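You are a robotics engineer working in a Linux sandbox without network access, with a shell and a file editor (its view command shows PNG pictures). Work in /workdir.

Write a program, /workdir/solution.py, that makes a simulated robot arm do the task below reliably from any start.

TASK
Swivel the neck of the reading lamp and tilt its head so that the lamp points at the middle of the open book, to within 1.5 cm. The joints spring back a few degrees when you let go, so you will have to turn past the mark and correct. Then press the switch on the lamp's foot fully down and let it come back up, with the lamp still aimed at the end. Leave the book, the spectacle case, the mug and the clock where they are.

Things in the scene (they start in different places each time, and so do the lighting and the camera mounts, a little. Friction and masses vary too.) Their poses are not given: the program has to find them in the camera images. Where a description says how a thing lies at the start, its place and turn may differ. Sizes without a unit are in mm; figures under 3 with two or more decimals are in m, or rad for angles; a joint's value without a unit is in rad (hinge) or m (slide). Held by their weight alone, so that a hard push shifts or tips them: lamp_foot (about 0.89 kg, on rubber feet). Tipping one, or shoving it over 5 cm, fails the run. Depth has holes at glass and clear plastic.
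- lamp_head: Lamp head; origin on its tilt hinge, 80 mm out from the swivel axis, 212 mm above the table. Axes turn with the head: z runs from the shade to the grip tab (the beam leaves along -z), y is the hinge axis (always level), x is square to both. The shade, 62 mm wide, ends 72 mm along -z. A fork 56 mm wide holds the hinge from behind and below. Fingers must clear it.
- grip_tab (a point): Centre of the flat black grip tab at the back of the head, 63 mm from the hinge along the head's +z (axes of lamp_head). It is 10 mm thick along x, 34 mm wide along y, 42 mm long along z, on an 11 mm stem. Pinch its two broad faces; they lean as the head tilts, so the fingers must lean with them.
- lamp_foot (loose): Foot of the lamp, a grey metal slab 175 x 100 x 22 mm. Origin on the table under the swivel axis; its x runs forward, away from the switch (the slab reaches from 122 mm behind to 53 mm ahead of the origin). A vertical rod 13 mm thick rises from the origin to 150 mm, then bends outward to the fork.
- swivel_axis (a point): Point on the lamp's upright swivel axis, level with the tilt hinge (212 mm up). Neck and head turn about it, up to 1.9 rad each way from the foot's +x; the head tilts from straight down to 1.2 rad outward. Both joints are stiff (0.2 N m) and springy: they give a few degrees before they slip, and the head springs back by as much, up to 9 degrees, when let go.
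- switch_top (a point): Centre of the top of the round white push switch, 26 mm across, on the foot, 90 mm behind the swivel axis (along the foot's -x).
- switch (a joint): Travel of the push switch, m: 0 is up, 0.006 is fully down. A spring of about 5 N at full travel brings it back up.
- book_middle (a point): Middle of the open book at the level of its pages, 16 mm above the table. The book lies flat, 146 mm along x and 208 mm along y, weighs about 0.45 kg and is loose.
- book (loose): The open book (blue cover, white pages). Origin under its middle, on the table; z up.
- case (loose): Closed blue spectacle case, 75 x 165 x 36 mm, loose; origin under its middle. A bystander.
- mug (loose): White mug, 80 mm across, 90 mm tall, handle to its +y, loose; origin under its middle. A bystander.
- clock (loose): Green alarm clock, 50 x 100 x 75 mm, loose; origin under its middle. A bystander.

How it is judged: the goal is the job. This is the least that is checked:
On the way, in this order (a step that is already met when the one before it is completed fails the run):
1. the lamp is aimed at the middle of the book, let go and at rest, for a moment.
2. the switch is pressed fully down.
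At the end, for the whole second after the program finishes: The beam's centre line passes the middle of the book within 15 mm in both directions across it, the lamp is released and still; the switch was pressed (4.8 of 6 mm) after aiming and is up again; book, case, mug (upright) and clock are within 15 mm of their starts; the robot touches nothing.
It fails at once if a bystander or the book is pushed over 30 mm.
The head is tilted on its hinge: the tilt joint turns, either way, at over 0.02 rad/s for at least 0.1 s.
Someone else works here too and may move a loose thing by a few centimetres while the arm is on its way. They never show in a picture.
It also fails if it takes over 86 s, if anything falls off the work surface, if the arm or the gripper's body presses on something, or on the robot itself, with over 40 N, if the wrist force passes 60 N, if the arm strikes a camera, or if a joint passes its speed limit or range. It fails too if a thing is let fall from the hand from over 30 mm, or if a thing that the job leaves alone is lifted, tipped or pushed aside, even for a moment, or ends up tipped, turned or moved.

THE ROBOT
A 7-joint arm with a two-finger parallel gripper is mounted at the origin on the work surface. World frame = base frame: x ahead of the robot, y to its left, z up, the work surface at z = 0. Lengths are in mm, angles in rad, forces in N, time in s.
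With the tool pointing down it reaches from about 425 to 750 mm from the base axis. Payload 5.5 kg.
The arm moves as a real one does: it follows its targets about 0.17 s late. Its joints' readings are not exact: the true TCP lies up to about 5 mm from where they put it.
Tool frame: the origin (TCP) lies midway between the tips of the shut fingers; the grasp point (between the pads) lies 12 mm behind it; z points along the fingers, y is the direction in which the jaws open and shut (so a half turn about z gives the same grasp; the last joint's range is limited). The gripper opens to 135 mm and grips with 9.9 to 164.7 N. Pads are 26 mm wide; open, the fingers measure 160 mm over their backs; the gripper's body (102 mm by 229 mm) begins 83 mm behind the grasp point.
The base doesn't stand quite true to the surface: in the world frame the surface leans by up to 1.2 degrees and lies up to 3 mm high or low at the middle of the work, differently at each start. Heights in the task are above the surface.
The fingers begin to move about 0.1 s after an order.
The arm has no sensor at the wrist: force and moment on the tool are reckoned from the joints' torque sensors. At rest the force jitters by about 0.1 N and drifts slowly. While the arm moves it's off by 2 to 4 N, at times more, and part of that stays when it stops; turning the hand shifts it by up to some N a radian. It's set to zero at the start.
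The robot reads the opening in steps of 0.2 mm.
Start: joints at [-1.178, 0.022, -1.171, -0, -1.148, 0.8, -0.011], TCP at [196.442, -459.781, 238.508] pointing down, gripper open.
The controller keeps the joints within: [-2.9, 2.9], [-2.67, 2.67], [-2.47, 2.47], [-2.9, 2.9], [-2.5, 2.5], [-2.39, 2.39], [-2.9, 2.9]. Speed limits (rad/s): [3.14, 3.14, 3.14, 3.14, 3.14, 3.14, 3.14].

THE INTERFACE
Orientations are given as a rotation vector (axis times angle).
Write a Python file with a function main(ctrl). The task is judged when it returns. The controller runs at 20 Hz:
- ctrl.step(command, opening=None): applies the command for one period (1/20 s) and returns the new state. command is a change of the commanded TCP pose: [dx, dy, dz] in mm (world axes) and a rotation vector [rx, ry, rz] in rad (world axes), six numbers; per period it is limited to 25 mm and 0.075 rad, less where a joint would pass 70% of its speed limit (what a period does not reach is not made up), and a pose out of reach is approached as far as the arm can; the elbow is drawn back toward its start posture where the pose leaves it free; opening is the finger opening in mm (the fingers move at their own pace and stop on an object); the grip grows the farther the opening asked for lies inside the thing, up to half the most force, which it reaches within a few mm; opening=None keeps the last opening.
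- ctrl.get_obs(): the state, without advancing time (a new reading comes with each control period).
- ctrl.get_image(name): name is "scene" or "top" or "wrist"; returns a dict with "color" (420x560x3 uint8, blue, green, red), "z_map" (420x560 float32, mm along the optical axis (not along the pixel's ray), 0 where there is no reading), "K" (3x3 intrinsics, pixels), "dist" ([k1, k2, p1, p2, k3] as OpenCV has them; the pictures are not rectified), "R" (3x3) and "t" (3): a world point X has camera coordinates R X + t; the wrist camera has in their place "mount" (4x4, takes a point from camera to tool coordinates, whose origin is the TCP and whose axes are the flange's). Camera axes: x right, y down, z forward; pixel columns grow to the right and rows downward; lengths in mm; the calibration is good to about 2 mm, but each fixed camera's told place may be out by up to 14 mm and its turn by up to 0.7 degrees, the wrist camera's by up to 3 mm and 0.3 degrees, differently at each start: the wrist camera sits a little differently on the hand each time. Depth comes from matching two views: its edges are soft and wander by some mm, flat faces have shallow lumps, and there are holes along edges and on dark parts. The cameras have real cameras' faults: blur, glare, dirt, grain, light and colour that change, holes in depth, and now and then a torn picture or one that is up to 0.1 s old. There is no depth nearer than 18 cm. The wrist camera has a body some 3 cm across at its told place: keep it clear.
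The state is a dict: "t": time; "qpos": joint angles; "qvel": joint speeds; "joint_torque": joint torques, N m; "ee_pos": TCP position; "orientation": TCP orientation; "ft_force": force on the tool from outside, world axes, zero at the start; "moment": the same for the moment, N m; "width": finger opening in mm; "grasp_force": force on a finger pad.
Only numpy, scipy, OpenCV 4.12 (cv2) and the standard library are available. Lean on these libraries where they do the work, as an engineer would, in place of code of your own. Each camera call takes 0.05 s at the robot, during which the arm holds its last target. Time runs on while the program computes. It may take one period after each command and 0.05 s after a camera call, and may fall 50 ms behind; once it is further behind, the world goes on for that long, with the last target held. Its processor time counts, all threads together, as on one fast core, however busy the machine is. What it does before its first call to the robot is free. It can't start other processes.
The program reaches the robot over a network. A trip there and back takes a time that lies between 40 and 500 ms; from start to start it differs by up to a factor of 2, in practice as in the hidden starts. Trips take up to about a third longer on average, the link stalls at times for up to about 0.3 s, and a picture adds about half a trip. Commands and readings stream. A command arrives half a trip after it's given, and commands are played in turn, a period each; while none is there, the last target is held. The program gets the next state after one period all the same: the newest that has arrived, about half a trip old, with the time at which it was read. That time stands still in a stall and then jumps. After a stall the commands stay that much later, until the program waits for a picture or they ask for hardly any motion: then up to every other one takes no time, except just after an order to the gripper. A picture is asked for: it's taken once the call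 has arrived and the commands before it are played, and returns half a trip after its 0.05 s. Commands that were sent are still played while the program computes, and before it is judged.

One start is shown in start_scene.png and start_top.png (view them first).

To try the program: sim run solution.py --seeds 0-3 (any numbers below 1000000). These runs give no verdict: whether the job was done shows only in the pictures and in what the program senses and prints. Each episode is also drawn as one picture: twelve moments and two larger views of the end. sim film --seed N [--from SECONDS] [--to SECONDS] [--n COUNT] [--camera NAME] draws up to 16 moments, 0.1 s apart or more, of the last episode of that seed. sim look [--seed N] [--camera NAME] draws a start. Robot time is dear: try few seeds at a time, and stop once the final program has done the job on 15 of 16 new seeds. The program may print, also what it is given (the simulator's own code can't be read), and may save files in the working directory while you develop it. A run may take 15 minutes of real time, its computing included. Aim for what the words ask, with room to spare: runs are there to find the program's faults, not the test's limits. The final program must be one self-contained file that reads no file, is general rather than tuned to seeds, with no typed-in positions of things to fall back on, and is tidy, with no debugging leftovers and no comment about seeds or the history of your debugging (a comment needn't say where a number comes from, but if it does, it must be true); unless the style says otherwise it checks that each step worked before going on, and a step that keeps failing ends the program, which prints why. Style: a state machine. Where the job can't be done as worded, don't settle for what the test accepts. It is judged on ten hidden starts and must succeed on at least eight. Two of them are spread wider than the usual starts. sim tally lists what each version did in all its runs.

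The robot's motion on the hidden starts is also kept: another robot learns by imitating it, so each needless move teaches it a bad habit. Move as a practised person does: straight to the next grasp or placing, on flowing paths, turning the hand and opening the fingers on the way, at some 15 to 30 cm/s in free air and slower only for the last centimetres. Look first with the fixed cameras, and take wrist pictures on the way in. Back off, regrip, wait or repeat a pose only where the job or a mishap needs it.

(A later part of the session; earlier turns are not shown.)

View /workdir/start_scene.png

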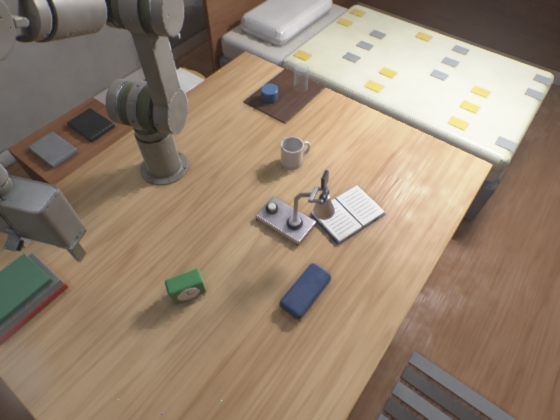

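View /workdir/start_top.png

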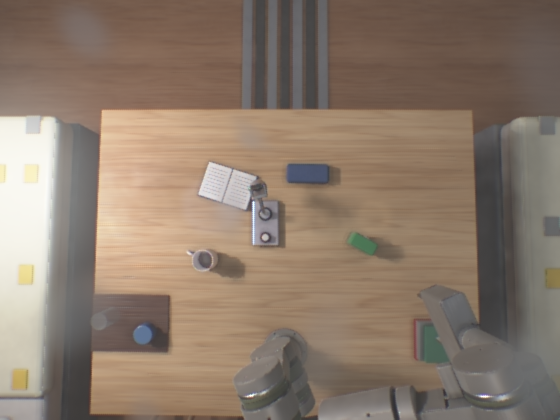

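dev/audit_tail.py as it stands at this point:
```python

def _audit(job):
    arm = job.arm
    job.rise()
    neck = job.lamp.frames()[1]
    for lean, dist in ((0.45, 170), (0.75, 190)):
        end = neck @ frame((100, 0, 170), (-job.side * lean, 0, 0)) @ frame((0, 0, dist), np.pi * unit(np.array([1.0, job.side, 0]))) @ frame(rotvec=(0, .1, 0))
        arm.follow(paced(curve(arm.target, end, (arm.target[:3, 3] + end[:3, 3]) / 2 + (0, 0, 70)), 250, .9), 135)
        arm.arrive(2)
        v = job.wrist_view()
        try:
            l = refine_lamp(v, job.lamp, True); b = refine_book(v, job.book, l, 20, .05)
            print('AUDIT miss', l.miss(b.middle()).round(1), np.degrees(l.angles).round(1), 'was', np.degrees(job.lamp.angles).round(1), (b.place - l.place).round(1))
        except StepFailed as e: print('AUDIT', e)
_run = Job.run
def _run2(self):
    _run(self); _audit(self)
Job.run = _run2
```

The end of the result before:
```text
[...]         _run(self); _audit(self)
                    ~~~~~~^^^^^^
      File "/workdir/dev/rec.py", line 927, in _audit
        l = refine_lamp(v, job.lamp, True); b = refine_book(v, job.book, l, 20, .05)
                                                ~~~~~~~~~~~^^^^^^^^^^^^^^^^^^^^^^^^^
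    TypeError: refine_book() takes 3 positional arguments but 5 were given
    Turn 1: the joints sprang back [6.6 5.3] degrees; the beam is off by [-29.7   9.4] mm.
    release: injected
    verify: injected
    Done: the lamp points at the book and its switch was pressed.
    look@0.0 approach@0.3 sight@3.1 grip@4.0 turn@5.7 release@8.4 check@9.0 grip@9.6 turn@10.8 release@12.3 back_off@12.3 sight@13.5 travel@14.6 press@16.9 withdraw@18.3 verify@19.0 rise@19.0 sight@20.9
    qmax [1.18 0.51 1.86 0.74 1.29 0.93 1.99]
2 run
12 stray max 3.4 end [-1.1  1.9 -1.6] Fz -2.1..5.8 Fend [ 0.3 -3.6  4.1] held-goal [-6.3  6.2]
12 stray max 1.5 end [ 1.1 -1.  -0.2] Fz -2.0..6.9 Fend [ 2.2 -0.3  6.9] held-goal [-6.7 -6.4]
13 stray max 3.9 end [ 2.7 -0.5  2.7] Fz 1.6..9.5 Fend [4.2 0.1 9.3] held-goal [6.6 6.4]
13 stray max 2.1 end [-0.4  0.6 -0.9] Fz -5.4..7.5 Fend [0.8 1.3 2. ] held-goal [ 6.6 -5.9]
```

```bash
cd /workdir; sed -i 's/refine_book(v, job.book, l, 20, .05)/refine_book(v, [job.book], l)/' dev/audit_tail.py; sed -n 1,500p solution.py
```

```bash
cd /workdir; sed -n '501,$p' solution.py
```

```text
"""Aim a reading lamp at an open book, then press its switch.

A state machine (class Job) does the work. Lamp and book are measured by fitting solid models
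to the depth points and colour edges of a picture. Lengths are in mm and angles in rad; a frame
is a 4x4 matrix that takes points into the world.
"""
from collections import Counter
from dataclasses import dataclass, replace

import cv2
import numpy as np
from numpy.linalg import inv, norm
from scipy.interpolate import BPoly
from scipy.optimize import least_squares
from scipy.spatial.transform import Rotation, Slerp

# The lamp and the book
NECK_REACH = 80.0
HINGE_HEIGHT = 212.0
TAB_THICKNESS = 10.0
SWITCH_TOP = (-90.0, 0.0, 42.5)
SWITCH_TRAVEL = 6.0
SLAB_SIZE = (168.0, 95.0, 22.0)
SLAB_MIDDLE = -34.0
BOOK_SIZE = (142.0, 202.0, 16.0)
MOST_SWIVEL = 1.9
MOST_TILT = 1.2
USUAL_SPRING_BACK = np.radians([6.6, 6.3])  # swivel, tilt
MOST_SPRING_BACK = np.radians(10)

# The hand's place along the head's z axis, and its openings
SIGHT_AT = 135.0
GRIP_AT = 53.0
OPEN = 54.0
PINCH = 9.1

PERIOD = 0.05
AIM_TOLERANCE = 8.0
LATE_AIM_TOLERANCE = 11.0  # after several corrections
HOVER = 0.5  # height above the switch at which the slow push begins
BEARING_FORCE = 3.5  # N, downward on the tab while turning it
PRESS_FORCE = 8.0  # N, well above the switch's spring
MOST_TURNS = 8
MOST_FAILURES = 4


class StepFailed(Exception):
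    """A step did not work; `resume` is the state that may put it right."""

    def __init__(self, why, resume=None):
        super().__init__(why)
        self.resume = resume


# ---------------------------------------------------------------- geometry

def unit(vectors):
    return vectors / norm(vectors, axis=-1, keepdims=True)


def dots(a, b):
    return np.einsum("ij,ij->i", a, b)


def wrap(angle):
    return (angle + np.pi) % (2 * np.pi) - np.pi


def frame(origin=(0, 0, 0), rotvec=(0, 0, 0)):
    matrix = np.eye(4)
    matrix[:3, :3] = cv2.Rodrigues(np.array(rotvec, float))[0]
    matrix[:3, 3] = origin
    return matrix


def carry(matrix, points):
    return np.asarray(points) @ matrix[:3, :3].T + matrix[:3, 3]


def box(xs, ys, zs, ys_top=None):
    """The two end faces of a box, which may taper in y."""
    return [np.array([(xs[0], y[0], z), (xs[1], y[0], z), (xs[1], y[1], z), (xs[0], y[1], z)], float)
            for y, z in zip((ys, ys_top or ys), zs)]


def tube(start, end, radius, end_radius=None, sides=12):
    """The two end faces of a cylinder or cone."""
    axis = unit(np.subtract(end, start, dtype=float))
    across = unit(np.cross(axis, (1, 0, 0) if abs(axis[1]) > 0.9 else (0, 1, 0)))
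    angles = np.linspace(0, 2 * np.pi, sides, endpoint=False)[:, None]
    ring = np.cos(angles) * across + np.sin(angles) * np.cross(axis, across)
    return [start + radius * ring, end + (end_radius or radius) * ring]


class Part:
    """A rigid union of convex solids, with a spot every `pitch` along their edges.

    `contrast` is 1 for a part that looks brighter than its surroundings, -1 for a darker one, else 0.
    """

    def __init__(self, *solids, pitch=3.0, creases=True, contrast=0):
        self.contrast = contrast
        self.solids, edges = [], []
        for low, high in solids:
            count = len(low)
            sides = unit(np.cross(np.roll(low, -1, 0) - low, high - low))
            up = unit(np.cross(low[1] - low[0], low[2] - low[1]))
            normals = np.vstack([sides, -up, up])
            self.solids.append(np.c_[normals, -dots(normals, np.vstack([low, low[0], high[0]]))])
            for i in range(count):
                j = (i + 1) % count
                for a, b, neighbour, sharp in ((low[i], low[j], -up, True), (high[i], high[j], up, True),
                                               (low[i], high[i], sides[i - 1], count == 4)):
                    spots = np.linspace(a, b, 2 * int(np.ceil(norm(b - a) / pitch)) + 1)[1::2]
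                    traits = np.r_[unit(np.cross(sides[i], neighbour)), sides[i], neighbour, sharp and creases]
                    edges.append(np.c_[spots, np.tile(traits, (len(spots), 1))])
        self.spots, self.tangents, self.left, self.right, sharp = np.hsplit(np.vstack(edges), [3, 6, 9, 12])
        self.sharp = sharp[:, 0] > 0

    def nearest(self, points):
        """Each point's signed distance from the surface, and the normal there."""
        gaps, normals = np.full(len(points), np.inf), np.zeros((len(points), 3))
        for planes in self.solids:
            levels = planes[:, :3] @ points.T + planes[:, 3:]
            gap = levels.max(0)
            closer = gap < gaps
            gaps[closer], normals[closer] = gap[closer], planes[levels[:, closer].argmax(0), :3]
        return gaps, normals

    def hides(self, eye, points):
        """Whether the part lies between the eye and each point."""
        hidden = np.zeros(len(points), bool)
        rays = (eye - points).T
        for planes in self.solids:
            closing = planes[:, :3] @ rays + 1e-9
            share = (planes[:, :3] @ eye + planes[:, 3] + 0.3)[:, None] / closing
            hidden |= np.where(closing > 0, share, 0).max(0) < np.where(closing > 0, 1, share).min(0)
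        return hidden

    def outline(self, eye):
        """Spots and tangents of the silhouette (clockwise) and of the creases that face the eye."""
        left, right = (dots(eye - self.spots, side) > 0 for side in (self.left, self.right))
        keep = (left != right) | (left & self.sharp)
        return self.spots[keep], np.where(left[keep, None], -1, 1) * self.tangents[keep]


FOOT = Part(box((-118, 50), (-47.5, 47.5), (2, 22)),
            tube((0, 0, 22), (0, 0, 25), 26.3, sides=28),
            tube((0, 0, 22), (0, 0, 38.3), 19, sides=20),
            tube((-90, 0, 22), (-90, 0, 32.4), 20.4, sides=24),
            tube((-90, 0, 22), SWITCH_TOP, 13, sides=16), pitch=7)
NECK = Part(tube((0, 0, 30), (0, 0, 150), 6.5),
            tube((0, 0, 150), (11, 0, 175.2), 6.4),
            tube((11, 0, 175.2), (48.8, 0, 198.4), 6.4),
            box((43.5, 54.1), (-25, 25), (192.4, 204.4)),
            tube((48.8, -23, 198.4), (80, -23, 212), 4.6),
            tube((48.8, 23, 198.4), (80, 23, 212), 4.6),
            tube((80, -29.6, 212), (80, 29.6, 212), 4, sides=8), pitch=4)
HEAD = Part(box((-4.6, 4.6), (-16.3, 16.3), (42.5, 83.6)),
            tube((0, 0, 0), (0, 0, 43), 5.5),
            tube((0, -15.6, 0), (0, 15.6, 0), 9.2),
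            tube((0, 0, -71), (0, 0, -4), 31, 12.4, sides=36))
COVER = Part(box((-72.5, 72.5), (-103.5, 103.5), (1, 4)), pitch=6, creases=False, contrast=-1)
PAGE_BLOCK = Part(box((-70, 70), (-99, 99), (4, 15.3)), pitch=5, creases=False, contrast=1)
PAGES = Part(box((-70, 70), (2, 99), (15.3, 16.3)), box((-70, 70), (-99, -2), (15.3, 16.3)),
             pitch=5, creases=False, contrast=1)
FINGER = Part(box((-12.3, 12.3), (0, 15.1), (-70, 0), (0, 12.1)), pitch=1.5, creases=False)
PALM = Part(box((-90, 28), (-115, 115), (-100, -95)), pitch=100)


@dataclass
class Lamp:
    """The lamp on the table: where its swivel axis stands, and how foot, neck and head are turned."""
    table: np.ndarray
    place: np.ndarray
    foot_yaw: float
    angles: np.ndarray  # the neck's heading on the table, the head's tilt
    FREEDOMS = 6

    def changed(self, change):
        return Lamp(self.table, self.place + change[:3], self.foot_yaw + change[3], self.angles + change[4:])

    def frames(self):
        """Frames of foot, neck and head."""
        neck = self.table @ frame(self.place, (0, 0, self.angles[0]))
        head = neck @ frame((NECK_REACH, 0, HINGE_HEIGHT), (0, -self.angles[1], 0))
        return self.table @ frame(self.place, (0, 0, self.foot_yaw)), neck, head

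    def bodies(self):
        return list(zip((FOOT, NECK, HEAD), self.frames()))

    def angles_towards(self, point):
        x, y, z = carry(inv(self.table), point) - self.place
        heading = self.angles[0] + wrap(np.arctan2(y, x) - self.angles[0])
        return np.array([heading, np.arctan2(np.hypot(x, y) - NECK_REACH, HINGE_HEIGHT - z)])

    def miss(self, point):
        """How far the point lies from the beam's centre line, in both directions across it."""
        return carry(inv(self.frames()[2]), point)[:2]


@dataclass
class Foot:
    """The lamp's foot alone, lying on the table."""
    table: np.ndarray
    place: np.ndarray
    yaw: float
    FREEDOMS = 4

    def changed(self, change):
        return type(self)(self.table, self.place + change[:3], self.yaw + change[3])

    def pose(self):
        return self.table @ frame(self.place, (0, 0, self.yaw))

    def bodies(self):
        return [(FOOT, self.pose())]


class Book(Foot):
    def bodies(self):
        pose = self.pose()
        return [(COVER, pose), (PAGE_BLOCK, pose), (PAGES, pose)]

    def middle(self):
        return carry(self.pose(), (0, 0, BOOK_SIZE[2]))


@dataclass
class Fingers:
    tool: np.ndarray
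    opening: float
    shift: np.ndarray
    FREEDOMS = 3

    def changed(self, change):
        return Fingers(self.tool, self.opening, self.shift + change)

    def bodies(self):
        return [(FINGER, self.tool @ frame(self.shift, (0, 0, turn)) @ frame((0, self.opening / 2, 0)))
                for turn in (0, np.pi)]


# ---------------------------------------------------------------- vision

class View:
    """One rectified picture, with the pose of the camera and of the hand when it was taken."""

    def __init__(self, image, state):
        self.K = image["K"]
        self.tool = frame(state["ee_pos"], state["orientation"])
        self.fingers = Fingers(self.tool, state["width"], np.zeros(3))
        self.on_wrist = "mount" in image
        if self.on_wrist:
            self.camera = self.tool @ image["mount"]
        else:
            self.camera = inv(np.vstack([np.c_[image["R"], image["t"]], (0, 0, 0, 1)]))
        self.size = image["z_map"].shape[::-1]
        maps = cv2.initUndistortRectifyMap(self.K, image["dist"], None, self.K, self.size, cv2.CV_32FC1)
        colour = cv2.remap(cv2.medianBlur(image["color"], 3), *maps, cv2.INTER_LINEAR).astype(np.float32)
        self.colour = cv2.GaussianBlur(colour * (150 / max(np.median(colour[::8, ::8]), 1)), (3, 3), 0.6)
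        depth = cv2.remap(image["z_map"], *maps, cv2.INTER_NEAREST)
        jump = cv2.morphologyEx(depth, cv2.MORPH_GRADIENT, np.ones((3, 3)))
        self.depth = np.where((depth > 0) & (jump < 0.04 * depth), depth, np.nan)
        self.table = self.cloud = self.height = None

    def hand(self):
        return self.fingers.bodies() + [(PALM, self.tool)]

    def project(self, points):
        pixels = carry(inv(self.camera), points) @ self.K.T
        return pixels[:, :2] / pixels[:, 2:]

    def find_table(self):
        """Fit the table's plane, and work out the height above it of all that is not the hand."""
        rows, columns = np.nonzero(np.isfinite(self.depth))
        rays = np.c_[columns, rows, np.ones(len(rows))] @ inv(self.K).T
        cloud = carry(self.camera, rays * self.depth[rows, columns, None])
        x, y, z = carry(inv(self.tool), cloud).T
        if self.on_wrist:
            free = z > 6
        else:
            free = (z > 30) | (abs(x) > np.where(z > -70, 40, 70)) | (abs(y) > 150)
        self.cloud = cloud[free]

        x, y, z = self.cloud[::37].T
        near = (abs(z) < 50) & (x > 200) & (np.hypot(x, y) < 1000)
        if near.sum() < 200:
            raise StepFailed("the table is not in the picture")
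        basis, z = np.c_[x, y, np.ones(len(x))][near], z[near]
        plane = np.array([0, 0, np.median(z)])
        for scale in (6, 2):
            plane = least_squares(lambda p: basis @ p - z, plane, lambda p: basis.copy(), loss="arctan",
                                  f_scale=scale, x_scale=(0.01, 0.01, 5), ftol=1e-4).x
        self.table = frame((0, 0, plane[2]), (plane[1], -plane[0], 0))
        self.height = np.full(self.depth.shape, np.nan, np.float32)
        self.height[rows[free], columns[free]] = carry(inv(self.table), self.cloud)[:, 2]

    def tall_points(self):
        """Points, in table coordinates, within the arm's reach and at heights only the lamp has."""
        height = self.height[np.isfinite(self.height)]
        points = carry(inv(self.table), self.cloud[(height > 115) & (height < 305)])
        distance = norm(points[:, :2], axis=1)
        points = points[(points[:, 0] > 200) & (distance > 300) & (distance < 950)]
        if len(points) < 15:
            raise StepFailed("the lamp is not in the picture")
        return points

    def find_slab(self, size, centre, radius, yaws, book=None):
        """Place and yaw, within a radius of a centre, of the slab that best explains the heights."""
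        cell, rim = 4.0, 4
        height = np.where(self.height < 60, self.height, np.nan)
        if book is not None:
            taken = self.project(carry(book.pose(), COVER.spots))
            cv2.fillConvexPoly(height, cv2.convexHull(np.int32(taken)), 0)
        votes = [np.nan_to_num(np.clip(2 - abs(height - level) / 4, -1, 1)) for level in (size[2], 0)]
        inner = tuple(2 * int(side / cell / 2) + 1 for side in size[:2])
        outer = tuple(side + 2 * rim for side in inner)
        half = int(radius / cell) + max(outer) // 2
        to_grid = np.array([[cell, 0, -cell * half], [0, cell, -cell * half], [0, 0, 0], [0, 0, 1]])
        away = cell * norm(np.mgrid[-half:half + 1, -half:half + 1], axis=0) / radius
        penalty = np.where(away > 1, np.inf, 10 * away).astype(np.float32)
        found = []
        for yaw in yaws:
            grid = frame((*centre[:2], size[2]), (0, 0, yaw)) @ to_grid
            warp = self.K @ (inv(self.camera) @ self.table @ grid)[:3]
            top, bare = (cv2.warpPerspective(vote, warp, away.shape, flags=cv2.WARP_INVERSE_MAP)
                         for vote in votes)
            score = (cv2.boxFilter(top - bare, -1, inner, normalize=False)
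                     + cv2.boxFilter(bare, -1, outer, normalize=False) - penalty)
            _, best, _, spot = cv2.minMaxLoc(score)
            found.append((best, np.r_[(grid @ (*spot, 1))[:2], 0], yaw))
        return max(found, key=lambda entry: entry[0])[1:]

    def visible_outlines(self, bodies, blockers):
        """For each body, the spots and tangents of its outline that nothing hides."""
        eye = self.camera[:3, 3]
        outlines = [part.outline(carry(inv(pose), eye)) for part, pose in bodies]
        points = np.vstack([carry(pose, spots) for (_, pose), (spots, _) in zip(bodies, outlines)])
        pixels = self.project(points)
        seen = ((pixels > 8) & (pixels < np.subtract(self.size, 8))).all(1)
        for part, pose in bodies + blockers:
            seen[seen] = ~part.hides(carry(inv(pose), eye), carry(inv(pose), points[seen]))
        masks = np.split(seen, np.cumsum([len(spots) for spots, _ in outlines])[:-1])
        return [(spots[mask], tangents[mask]) for (spots, tangents), mask in zip(outlines, masks)]

    def slopes(self, body, spots, tangents, offsets):
        """The spots' pixels, the outline's normals, and the change of colour at offsets along them."""
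        part, pose = body
        pixels = self.project(carry(pose, spots))
        along = unit(self.project(carry(pose, spots + tangents)) - pixels)
        across = along[:, ::-1] * (1, -1)
        if not len(spots):
            return pixels, across, np.empty((0, len(offsets)))
        line = np.float32(pixels[:, None] + offsets[:, None] * across[:, None])
        half = np.float32(across[:, None] / 2)
        before, after = (cv2.remap(self.colour, side, None, cv2.INTER_CUBIC, borderMode=cv2.BORDER_REPLICATE)
                         for side in (line - half, line + half))
        if part.contrast:
            return pixels, across, np.maximum((before - after) @ np.full(3, part.contrast / np.sqrt(3)), 0)
        return pixels, across, np.sqrt((after - before) ** 2 @ np.ones(3, np.float32))

    def edge_ties(self, body, spots, tangents, reach):
        """Tie outline spots to the planes of sight through the colour edges within `reach` pixels."""
        offsets = np.arange(-reach - 0.5, reach + 0.51, 0.25)
        pixels, across, slope = self.slopes(body, spots, tangents, offsets)
        middle, offsets = slope[:, 1:-1], offsets[1:-1]
        peaks = middle * ((middle >= slope[:, 2:]) & (middle > slope[:, :-2]) & (middle > 7))
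        pixels += offsets[(np.sqrt(peaks) * np.exp(-(offsets / reach) ** 2)).argmax(1), None] * across
        to_camera = inv(self.camera)
        planes = np.c_[across, -dots(across, pixels)] @ self.K @ to_camera[:3]
        return np.c_[spots, planes / carry(to_camera @ body[1], spots)[:, 2:] / (reach / 3)][peaks.any(1)]

    def edge_strength(self, bodies, blockers):
        """The mean strength of the colour edges on the bodies' outline, and beside it."""
        offsets = np.array([0, -7, -5, -3, 3, 5, 7])
        strength = np.sqrt(np.vstack([self.slopes(body, *outline, offsets)[2] for body, outline
                                      in zip(bodies, self.visible_outlines(bodies, blockers))]))
        return (strength[:, 0].mean(), strength[:, 1:].mean()) if len(strength) > 25 else (0, 0)

    def clarity(self, bodies, blockers):
        """How well the outline stands out: about 1 if it does not match the picture."""
        on, beside = self.edge_strength(bodies, blockers)
        return on / (beside + 1e-6)


def depth_ties(bodies, points, reach):
    """Tie each body's surface to the depth points that lie nearest to it, and within `reach`."""
    local = [carry(inv(pose), points) for _, pose in bodies]
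    nearest = [part.nearest(own) for (part, _), own in zip(bodies, local)]
    least = np.min([gaps for gaps, _ in nearest], 0)
    ties = []
    for (_, pose), own, (gaps, normals) in zip(bodies, local, nearest):
        facing = normals @ pose[:3, :3].T
        planes = np.c_[facing, -dots(facing, points)] / (reach / 2)
        ties.append(np.c_[own - gaps[:, None] * normals, planes][(gaps == least) & (abs(gaps) < reach)])
    return ties


def scan(view, model, choices, blockers):
    """The model with that mix of changes which lays its outline on the strongest colour edges.

    `choices` maps the indices of some of its values to the small changes to try for each.
    """
    bodies, nudge = model.bodies(), 1e-4
    nudged = [model.changed(nudge * np.eye(model.FREEDOMS)[index]).bodies() for index in choices]
    trials = np.stack(np.meshgrid(*choices.values()), -1).reshape(-1, len(choices))
    scores = -1e-3 * norm(trials / trials.std(0), axis=1)
    for k, (spots, tangents) in enumerate(view.visible_outlines(bodies, blockers)):
        offsets = np.arange(-50, 50.1, 0.5) if view.on_wrist else np.arange(-12, 12.1, 0.5)
        pixels, across, slope = view.slopes(bodies[k], spots, tangents, offsets)
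        rates = np.array([dots(view.project(carry(other[k][1], spots)) - pixels, across) for other in nudged])
        columns = np.clip(2 * (trials @ rates / nudge - offsets[0]) + 0.5, 0, len(offsets) - 1).astype(int)
        scores += np.sqrt(slope).take(columns + len(offsets) * np.arange(len(spots))).sum(1)
    change = np.zeros(model.FREEDOMS)
    change[list(choices)] = trials[scores.argmax()]
    return model.changed(change)


def fit(view, model, spread, rounds, blockers, points=None):
    """The model fitted to a view; `spread` says how far each of its values may be expected to change.

    Each round names a reach for depth points (mm) and one for colour edges (pixels). A tie is a
    spot on a body and a weighted plane in the world on which that spot should lie.
    """
    change = np.zeros(model.FREEDOMS)
    for depth_reach, edge_reach in rounds:
        bodies = model.changed(change * spread).bodies()
        ties = depth_ties(bodies, points, depth_reach) if depth_reach else [np.empty((0, 7))] * len(bodies)
        if edge_reach:
            ties = [np.vstack([tie, view.edge_ties(body, *outline, edge_reach)])
                    for tie, body, outline in zip(ties, bodies, view.visible_outlines(bodies, blockers))]
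        terms = [(tie[:, 3:, None] * np.c_[tie[:, :3], np.ones(len(tie))][:, None]).reshape(-1, 16)
                 for tie in ties]

        def residuals(trial):
            errors = np.concatenate([term @ pose.ravel() for term, (_, pose)
                                     in zip(terms, model.changed(trial * spread).bodies())])
            return np.concatenate([np.sign(errors) * np.sqrt(np.log1p(errors ** 2)), trial])

        change = least_squares(residuals, change, method="lm", ftol=2e-3).x
    return model.changed(change * spread)


def steps(most, step):
    return step * np.arange(-round(most / step), round(most / step) + 1)


def lamp_points(view, lamp):
    """A sample of the depth points on the neck and head of a lamp that stands about here."""
    points = carry(view.table, view.tall_points())
    points = points[norm(points - lamp.frames()[2][:3, 3], axis=1) < 170]
    if len(points) < 15:
        raise StepFailed("the lamp is not where it was")
    return points[::len(points) // 500 + 1]


def survey(view, last_lamp=None, last_book=None):
    """Find lamp and book with a fixed camera, from scratch or near where they were last seen."""
    view.find_table()
    if last_lamp is None:
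        head, any_yaw = np.median(view.tall_points(), 0), np.arange(0, np.pi, 0.1)
        book = Book(view.table, *view.find_slab(BOOK_SIZE, head, 350, any_yaw))
        middle, yaw = view.find_slab(SLAB_SIZE, head, 150, any_yaw, book)
        ends = [(slab_point(middle, turn, -SLAB_MIDDLE), turn) for turn in (yaw, yaw - np.pi)]
        place, yaw = min(ends, key=lambda end: abs(norm((head - end[0])[:2]) - NECK_REACH))
        angles = np.array([np.arctan2(head[1] - place[1], head[0] - place[0]), MOST_TILT / 3])
    else:
        book = book_from_depth(view, last_book)
        middle = slab_point(last_lamp.place, last_lamp.foot_yaw, SLAB_MIDDLE)
        middle, yaw = view.find_slab(SLAB_SIZE, middle, 100, last_lamp.foot_yaw + steps(0.4, 0.08), book)
        place, angles = slab_point(middle, yaw, -SLAB_MIDDLE), last_lamp.angles
    lamp = Lamp(view.table, place, yaw, angles)
    points, hand = lamp_points(view, lamp), view.hand()
    joints_only = (0.1, 0.1, 0.1, 0.01, 0.3, 0.3)
    lamp = fit(view, lamp, joints_only, [(30, 0), (30, 0)], hand, points)
    foot = scan(view, Foot(view.table, place, yaw), {0: steps(16, 2), 1: steps(16, 2), 3: steps(0.14, 0.028)},
                lamp.bodies()[1:] + hand)
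    lamp = replace(lamp, place=foot.place, foot_yaw=foot.yaw)
    lamp = fit(view, lamp, joints_only, [(30, 0), (30, 0)], hand, points)
    lamp = scan(view, lamp, {4: steps(0.15, 0.025), 5: steps(0.15, 0.03)}, hand)
    lamp = fit(view, lamp, (3, 3, 0.5, 0.05, 0.1, 0.1), [(0, 2), (0, 1.5)], hand)
    require_lamp(view, lamp)
    return lamp, refine_book(view, [book], lamp)


def confirm(view, lamp, book):
    """Check with a fixed camera that the lamp still stands and points as it did, relative to the book."""
    view.find_table()
    lamp = replace(lamp, table=view.table, place=lamp.place * (1, 1, 0))
    seen = refine_book(view, [book_from_depth(view, book)], lamp)
    lamp = replace(lamp, place=lamp.place + seen.place - book.place)
    require_lamp(view, scan(view, lamp, {0: steps(7, 1), 1: steps(7, 1)}, view.hand()))


def require_lamp(view, lamp):
    if view.clarity(lamp.bodies(), view.hand()) < 1.33:
        raise StepFailed("the lamp's outline is not where it should be")
```

```text
def slab_point(origin, yaw, ahead):
    return carry(frame(origin, (0, 0, yaw)), (ahead, 0, 0))


def book_from_depth(view, last_book):
    return Book(view.table, *view.find_slab(BOOK_SIZE, last_book.place, 100, last_book.yaw + steps(0.4, 0.08)))


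def refine_book(view, guesses, lamp):
    """Fit the book to the colour edges around each guess, and keep the clearest."""
    blockers = lamp.bodies() + view.hand()
    books = []
    for guess in guesses:
        book = Book(view.table, guess.place * (1, 1, 0), guess.yaw)
        book = scan(view, book, {0: steps(18, 2), 1: steps(18, 2), 3: steps(0.125, 0.025)}, blockers)
        books.append(fit(view, book, (5, 5, 0.2, 0.05), [(0, 3), (0, 2)], blockers))
    book = max(books, key=lambda book: view.edge_strength(book.bodies(), blockers)[0])
    if view.clarity(book.bodies(), blockers) < 1.7:
        raise StepFailed("the book's outline is not found")
    return book


def refine_lamp(view, lamp, roughly_known):
    """Fit the lamp to a wrist picture: first to its depth, then to its edges too."""
    lamp = replace(lamp, table=view.table, place=lamp.place * (1, 1, 0))
    points, hand = lamp_points(view, lamp), view.hand()
    if roughly_known:
        lamp = fit(view, lamp, (50, 50, 1, 0.01, 0.02, 0.02), [(90, 0), (60, 0), (40, 0)], hand, points)
    lamp = fit(view, lamp, (20, 20, 1, 0.005, 0.3, 0.3), [(25, 0), (15, 0), (10, 0), (8, 0), (6, 7)], hand, points)
    if roughly_known:
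        lamp = scan(view, lamp, {3: steps(0.3, 0.006)}, hand)
    lamp = fit(view, lamp, (5, 5, 1, 0.005, 0.1, 0.1), [(5, 6), (5, 4), (5, 3), (5, 2)], hand, points)
    require_lamp(view, lamp)
    return lamp


def find_mount_shift(view):
    """How far the wrist camera sits from its told place on the hand, if it sees the fingers clearly."""
    palm = [(PALM, view.tool)]
    fingers = scan(view, view.fingers, {0: steps(4, 0.5), 1: steps(4, 0.5), 2: steps(3, 1)}, palm)
    fingers = fit(view, fingers, (1.5, 1.5, 1.5), [(0, 3), (0, 2)], palm)
    return -fingers.shift if view.clarity(fingers.bodies(), palm) > 1.6 else None


# ---------------------------------------------------------------- motion

JOINT_AXES = np.array([(0, 0, 1), (0, 1, 0), (0, -1, 0), (0, 0, 1), (0, -1, 0), (0, 1, 0), (0, 0, 1)])
LINKS = np.array([(0, 21.2, 278.5), (0, 0, 313.8), (0, 0, 424.7), (0, -15.5, 0),
                  (0, 0, 136.7), (0, 0, 415), (0, 0, 0)])
LINK_MOMENTS = np.array([(0, 0, 0), (0.4, 0, 53.4), (-3.3, 0, 20.5), (-2.9, -0.3, 20.5),
                         (0.8, -0.3, 6.4), (-0.2, -0.3, 2.5), (-0.1, -0.5, 2.5)])  # of their weight, N m
JOINT_FRICTION = np.array([11.6, 31.0, 16.2, 8.2, 5.6, 4.8, 0.95])  # N m
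JOINT_SLACK = np.array([3.7, 4.2, 3.7, 4.2, 3.4, 4.8, 2.0]) * 1e-3  # servo error that overcomes the friction


def arm_model(joints):
    """The TCP's Jacobian, and the joint torques that carry the arm's weight."""
    link, hinges = np.eye(4), []
    for axis, angle, reach, moment in zip(JOINT_AXES, joints, LINKS, LINK_MOMENTS):
        link = link @ frame(rotvec=axis * angle)
        hinges.append((link[:3, 3], link[:3, :3] @ axis, link[:3, :3] @ moment))
        link = link @ frame(reach)
    origins, axes, moments = np.swapaxes(hinges, 0, 1)
    jacobian = np.c_[np.cross(axes, link[:3, 3] - origins), axes].T
    return jacobian, np.cross(axes, np.cumsum(moments[::-1], 0)[::-1])[:, 2]


def twist(start, end):
    """The shift and turn, in world axes, from one pose to another."""
    return np.r_[end[:3, 3] - start[:3, 3], Rotation.from_matrix(end[:3, :3] @ start[:3, :3].T).as_rotvec()]


def twisted(pose, change):
    result = frame(rotvec=change[3:]) @ pose
    result[:3, 3] = pose[:3, 3] + change[:3]
    return result


def curve(start, end, *handles):
    """Poses along a Bezier curve, with the hand turning on the way."""
    shares = np.linspace(0, 1, 80)
    origins = BPoly(np.array([start[:3, 3], *handles, end[:3, 3]])[:, None], [0, 1])(shares)
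    turn = twist(start, end)[3:]
    # In a wide turn the camera must swing past the base, or the last joint would run out of range.
    if norm(turn) > 2 and carry(frame(rotvec=turn / 2), start[:3, 0])[:2] @ origins[:, :2].mean(0) > 0:
        turn -= 2 * np.pi * unit(turn)
    return [twisted(start, np.r_[origin - start[:3, 3], share * turn]) for origin, share in zip(origins, shares)]


def paced(path, speed, turn_rate=1.1, ramp=0.4):
    """One pose per period along a path, easing in and out over `ramp` seconds."""
    path = np.array(path)
    origins, turns = path[:, :3, 3], Rotation.from_matrix(path[:, :3, :3])
    spans = np.maximum(norm(np.diff(origins, axis=0), axis=1) / speed,
                       (turns[1:] * turns[:-1].inv()).magnitude() / turn_rate)
    times = np.r_[0, np.cumsum(spans + 1e-6)]
    pace = np.convolve(np.ones(int(np.ceil(times[-1] / PERIOD))), np.hanning(round(ramp / PERIOD) + 2)[1:-1])
    ticks = np.minimum(np.cumsum(pace) / pace.sum(), 1) * times[-1]
    return [frame([np.interp(tick, times, axis) for axis in origins.T], rotvec)
            for tick, rotvec in zip(ticks, Slerp(times, turns)(ticks).as_rotvec())]


class Arm:
    """The robot, with its newest state and the pose it was last told to take."""

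    def __init__(self, ctrl):
        self.ctrl = ctrl
        self.state = ctrl.get_obs()
        self.fresh = True  # false while the link stalls
        self.target = self.pose()

    def pose(self):
        return frame(self.state["ee_pos"], self.state["orientation"])

    def step(self, target, opening=None):
        state = self.ctrl.step(twist(self.target, target), opening)
        self.fresh = state["t"] > self.state["t"]
        self.state, self.target = state, target

    def follow(self, poses, opening=None):
        for pose in poses:
            self.step(pose, opening)
            opening = None

    def wait(self, condition, patience, opening=None):
        """Hold the target until the state meets a condition; say whether it did in time."""
        for _ in range(round(patience / PERIOD)):
            self.step(self.target, opening)
            opening = None
            if self.fresh and condition(self.state):
                return True
        return False

    def arrive(self, within):
        return self.wait(lambda state: norm(state["ee_pos"] - self.target[:3, 3]) < within, 1.5)

    def view(self, camera):
        image = self.ctrl.get_image(camera)
        self.state = self.ctrl.get_obs()
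        return View(image, self.state)

    def without_slack(self, poses):
        """Targets that keep the hand on the poses: a joint that reverses is led by its slack."""
        joints, last = self.state["qpos"].copy(), self.target
        wound = np.clip((self.state["joint_torque"] - arm_model(joints)[1]) / JOINT_FRICTION, -1, 1)
        needed = wound
        for pose in poses:
            jacobian = arm_model(joints)[0]
            motion = np.linalg.pinv(jacobian) @ twist(last, pose)
            joints, last = joints + motion, pose
            needed = np.clip(needed + 8 * motion / JOINT_SLACK, -1, 1)
            lead = jacobian @ (JOINT_SLACK * (needed - wound))
            yield twisted(pose, lead)
        for share in (1, 0.7, 0.35, 0):  # at rest the servos make up for friction themselves
            yield twisted(last, share * lead)


# ---------------------------------------------------------------- the job

class Job:
    """Each state is a method that does one step, checks it and returns the next state.

    look > approach > sight > grip > turn > release > check > travel > press > withdraw > verify;
    check leads back to grip while the aim needs correcting.
    """

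    def __init__(self, ctrl):
        self.arm = Arm(ctrl)
        self.lamp = self.book = None
        self.side = None  # 1 if the wrist camera rides on the head's left, -1 if on its right
        self.mount_shift = None
        self.switch_level = None
        self.free_force = None  # the force reading while the hand touches nothing
        self.spring_back = USUAL_SPRING_BACK.copy()
        self.direction = self.held_at = None  # of the last turn, and the angles at which it ended
        self.turns = 0
        self.pressed = False
        self.failures = Counter()

    def run(self):
        state = self.look
        while state:
            try:
                state = state()
            except StepFailed as failure:
                name = state.__name__
                print(f"{name}: {failure}")
                self.failures[name] += 1
                if self.failures[name] >= MOST_FAILURES:
                    print(f"Stopped: '{name}' keeps failing.")
                    return
                state = failure.resume or state

    def hand_on_tab(self, distance, angles=None):
        """The pose with the pads parallel to the tab and their tips this far from the hinge."""
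        lamp = self.lamp if angles is None else replace(self.lamp, angles=angles)
        return lamp.frames()[2] @ frame((0, 0, distance), np.pi * unit(np.array([1.0, self.side, 0])))

    def hand_on_switch(self, height):
        """The pose with the fingertips this far above the switch, the hand leaning away from the rod."""
        pose = self.lamp.frames()[0] @ frame(np.add(SWITCH_TOP, (4, 0, 0)), (0, np.pi - 0.11, 0))
        pose[2, 3] = self.switch_level + 2 + height
        return pose

    def hand_angles(self):
        """The heading and tilt that the pads give the tab."""
        x, y, z = self.side * (inv(self.lamp.table) @ self.arm.pose())[:3, 1]
        return np.array([self.lamp.angles[0] + wrap(np.arctan2(y, x) - self.lamp.angles[0]), np.arcsin(z)])

    def load(self):
        return self.arm.state["ft_force"] - self.free_force

    def aimed(self):
        tolerance = AIM_TOLERANCE if self.turns < 4 else LATE_AIM_TOLERANCE
        return norm(self.lamp.miss(self.book.middle())) <= tolerance

    def with_fixed_camera(self, measure, *known):
        """Measure in the scene camera's picture or, if that fails, in the top camera's."""
        try:
            return measure(self.arm.view("scene"), *known)
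        except StepFailed:
            return measure(self.arm.view("top"), *known)

    def wrist_view(self):
        self.arm.wait(lambda state: abs(state["qvel"]).max() < 0.015, 1.5)
        view = self.arm.view("wrist")
        self.arm.target = view.tool
        if self.mount_shift is None:
            self.mount_shift = find_mount_shift(view)
        if self.mount_shift is not None:
            view.camera[:3, 3] += view.tool[:3, :3] @ self.mount_shift
        view.find_table()
        return view

    def look(self):
        lamp, self.book = self.with_fixed_camera(survey)
        self.side = np.copysign(1, wrap(lamp.angles_towards(self.book.middle())[0] - lamp.foot_yaw))
        self.lamp = replace(lamp, table=np.eye(4))  # the table's place is better known than the camera's
        return self.approach

    def approach(self):
        start, end = self.arm.target, self.hand_on_tab(SIGHT_AT)
        crest = np.r_[(start[:2, 3] + 2 * end[:2, 3]) / 3, end[2, 3] + 0.07 * norm((end - start)[:3, 3])]
        self.arm.follow(paced(curve(start, end, crest), 280, 1.2, 0.5), OPEN)
        return self.sight

    def sight(self):
        """Measure the lamp from just above it. While the arm settles, look whether things were moved."""
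        try:
            lamp, book = survey(self.arm.view("scene"), self.lamp, self.book)
        except StepFailed:
            lamp, book = self.lamp, self.book
        try:
            self.lamp = refine_lamp(self.wrist_view(), lamp, roughly_known=True)
        except StepFailed as failure:
            raise StepFailed(str(failure), self.look) from failure
        self.book = Book(self.lamp.table, (book.place + self.lamp.place - lamp.place) * (1, 1, 0), book.yaw)
        self.switch_level = carry(self.lamp.frames()[0], SWITCH_TOP)[2]
        if norm((self.hand_on_tab(SIGHT_AT) - self.arm.target)[:3, 3]) > 60:
            raise StepFailed("the lamp is no longer under the hand", self.approach)
        if self.turns and self.aimed():
            return self.finish if self.pressed else self.travel
        return self.grip

    def grip(self):
        """Slide the pads in beside the tab, and close them as the hand arrives."""
        arm = self.arm
        start, end = arm.target, self.hand_on_tab(GRIP_AT)
        behind = -carry(inv(end), start[:3, 3])[2]
        handles = carry(end, [(0, 0, -0.9 * behind), (0, 0, -0.6 * behind)]) if behind > 30 else []
        arm.follow(paced(curve(start, end, *handles), 150, 0.7))
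        if not arm.arrive(20):
            raise StepFailed("the hand does not reach the tab", self.back_off)
        arm.wait(lambda state: state["width"] < OPEN - 10, 1.0, PINCH)
        self.free_force = arm.state["ft_force"]
        if not arm.wait(lambda state: state["grasp_force"] > 10 and abs(state["width"] - TAB_THICKNESS) < 1, 1.0):
            raise StepFailed("the tab is not between the pads", self.back_off)
        return self.turn

    def turn(self):
        """Swivel and tilt together, past the mark by as much as the joints will spring back."""
        arm, now = self.arm, self.lamp.angles
        goal = self.lamp.angles_towards(self.book.middle())
        self.direction = np.sign(goal - now) * (abs(goal - now) > 0.017)
        goal = np.where(self.direction, goal + self.direction * self.spring_back, now)
        ahead = now[0] - wrap(now[0] - self.lamp.foot_yaw)
        goal = np.clip(goal, (ahead - MOST_SWIVEL, 0), (ahead + MOST_SWIVEL, MOST_TILT))
        path = [self.hand_on_tab(GRIP_AT, angles) for angles in np.linspace(now, goal, 40)]
        self.turns += 1
        self.pressed = False
        give = 0.0
        for pose in arm.without_slack(paced(path, 100, np.clip(norm(goal - now), 0.3, 0.55))):
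            if arm.fresh:  # bear lightly on the lamp, so that its foot is neither lifted nor rocked
                give = np.clip(give + 0.02 * (self.load()[2] - BEARING_FORCE), -8, 8)
            arm.step(frame((0, 0, give)) @ pose)
            if norm(self.load()) > 32:
                raise StepFailed("the lamp resists too much", self.back_off)
        if arm.state["grasp_force"] < 5:
            raise StepFailed("the tab slipped from the pads", self.back_off)
        return self.release

    def release(self):
        self.arm.wait(lambda state: state["grasp_force"] < 5, 1.0, OPEN)
        self.held_at = self.hand_angles()
        if not self.arm.wait(lambda state: state["width"] > OPEN - 2, 1.5):
            raise StepFailed("the fingers do not open")
        return self.check

    def check(self):
        """Sight along the released head, which shows it and the book in one picture."""
        expected = replace(self.lamp, angles=self.held_at - self.direction * self.spring_back)
        try:
            view = self.wrist_view()
            self.lamp = refine_lamp(view, expected, roughly_known=False)
            self.book = refine_book(view, [self.book, book_from_depth(view, self.book)], self.lamp)
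        except StepFailed as failure:
            raise StepFailed(str(failure), self.back_off if self.failures["check"] else self.check) from failure
        sprung = np.clip((self.held_at - self.lamp.angles) * self.direction, 0, MOST_SPRING_BACK)
        self.spring_back += 0.4 * abs(self.direction) * (sprung - self.spring_back)
        print(f"Turn {self.turns}: the joints sprang back {np.degrees(sprung).round(1)} degrees; "
              f"the beam is off by {self.lamp.miss(self.book.middle()).round(1)} mm.")
        if self.aimed():
            return self.travel
        if self.turns >= MOST_TURNS:
            print("Stopped: the beam does not come to rest on the middle of the book.")
            return None
        return self.grip

    def travel(self):
        """Draw back off the tab and swing down to the switch in one arc, shutting the fingers."""
        start, end = self.arm.target, self.hand_on_switch(HOVER)
        above = carry(end, (0, 0, end[2, 3] - start[2, 3]))
        handles = self.hand_on_tab(GRIP_AT + 95)[:3, 3], above + (0, 0, 90), above
        poses = paced(curve(start, end, *handles), 250, ramp=0.7)
        clear = next(i for i, pose in enumerate(poses) if norm(pose[:3, 3] - start[:3, 3]) > 70)
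        self.arm.follow(poses[:clear])
        self.arm.follow(poses[clear:], 0)
        return self.press

    def press(self):
        """Push slowly until the force says that the switch has met its stop."""
        arm = self.arm
        arm.arrive(5)
        self.free_force = arm.state["ft_force"]
        height = HOVER
        while self.load()[2] < PRESS_FORCE:
            if height < -SWITCH_TRAVEL - 6.5:
                raise StepFailed("the switch's stop is not felt", self.rise)
            lead = arm.state["ee_pos"][2] - arm.target[2, 3]  # becomes force at the stop
            height -= 0.3 if arm.fresh and lead < 1.6 else 0.03
            arm.step(self.hand_on_switch(height))
        return self.withdraw

    def withdraw(self):
        """Lift off the switch. The arm lags, so a real stop shows as a further rise in force."""
        arm, peak = self.arm, 0.0
        for pose in paced(curve(frame((0, 0, 1)) @ arm.target, self.hand_on_switch(30)), 150):
            arm.step(pose)
            peak = max(peak, self.load()[2])
        if not arm.arrive(10):
            raise StepFailed("the fingers do not come free of the switch", self.rise)
        if peak < PRESS_FORCE + 2:
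            raise StepFailed("the switch was not fully down", self.lower)
        self.pressed = True
        return self.verify

    def verify(self):
        try:
            self.with_fixed_camera(confirm, self.lamp, self.book)
        except StepFailed as failure:
            raise StepFailed(str(failure), self.rise) from failure
        return self.finish

    def finish(self):
        print("Done: the lamp points at the book and its switch was pressed.")

    # The states below are entered only after a step has failed.

    def back_off(self):
        """Let go and draw back to the place above the tab."""
        self.arm.wait(lambda state: state["width"] > OPEN - 10, 1.5, OPEN)
        start = self.arm.target
        self.arm.follow(paced(curve(start, start @ frame((0, 0, GRIP_AT - SIGHT_AT))), 150))
        self.lamp = replace(self.lamp, angles=self.hand_angles())
        return self.sight

    def lower(self):
        self.arm.follow(paced(curve(self.arm.target, self.hand_on_switch(HOVER)), 100))
        return self.press

    def rise(self):
        """From the switch back to the place above the tab."""
        start, end = self.arm.target, self.hand_on_tab(SIGHT_AT)
        above = carry(start, (0, 0, start[2, 3] - end[2, 3] - 40))
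        self.arm.follow(paced(curve(start, end, above, above), 250), OPEN)
        return self.sight


def main(ctrl):
    cv2.setNumThreads(1)
    Job(ctrl).run()
```

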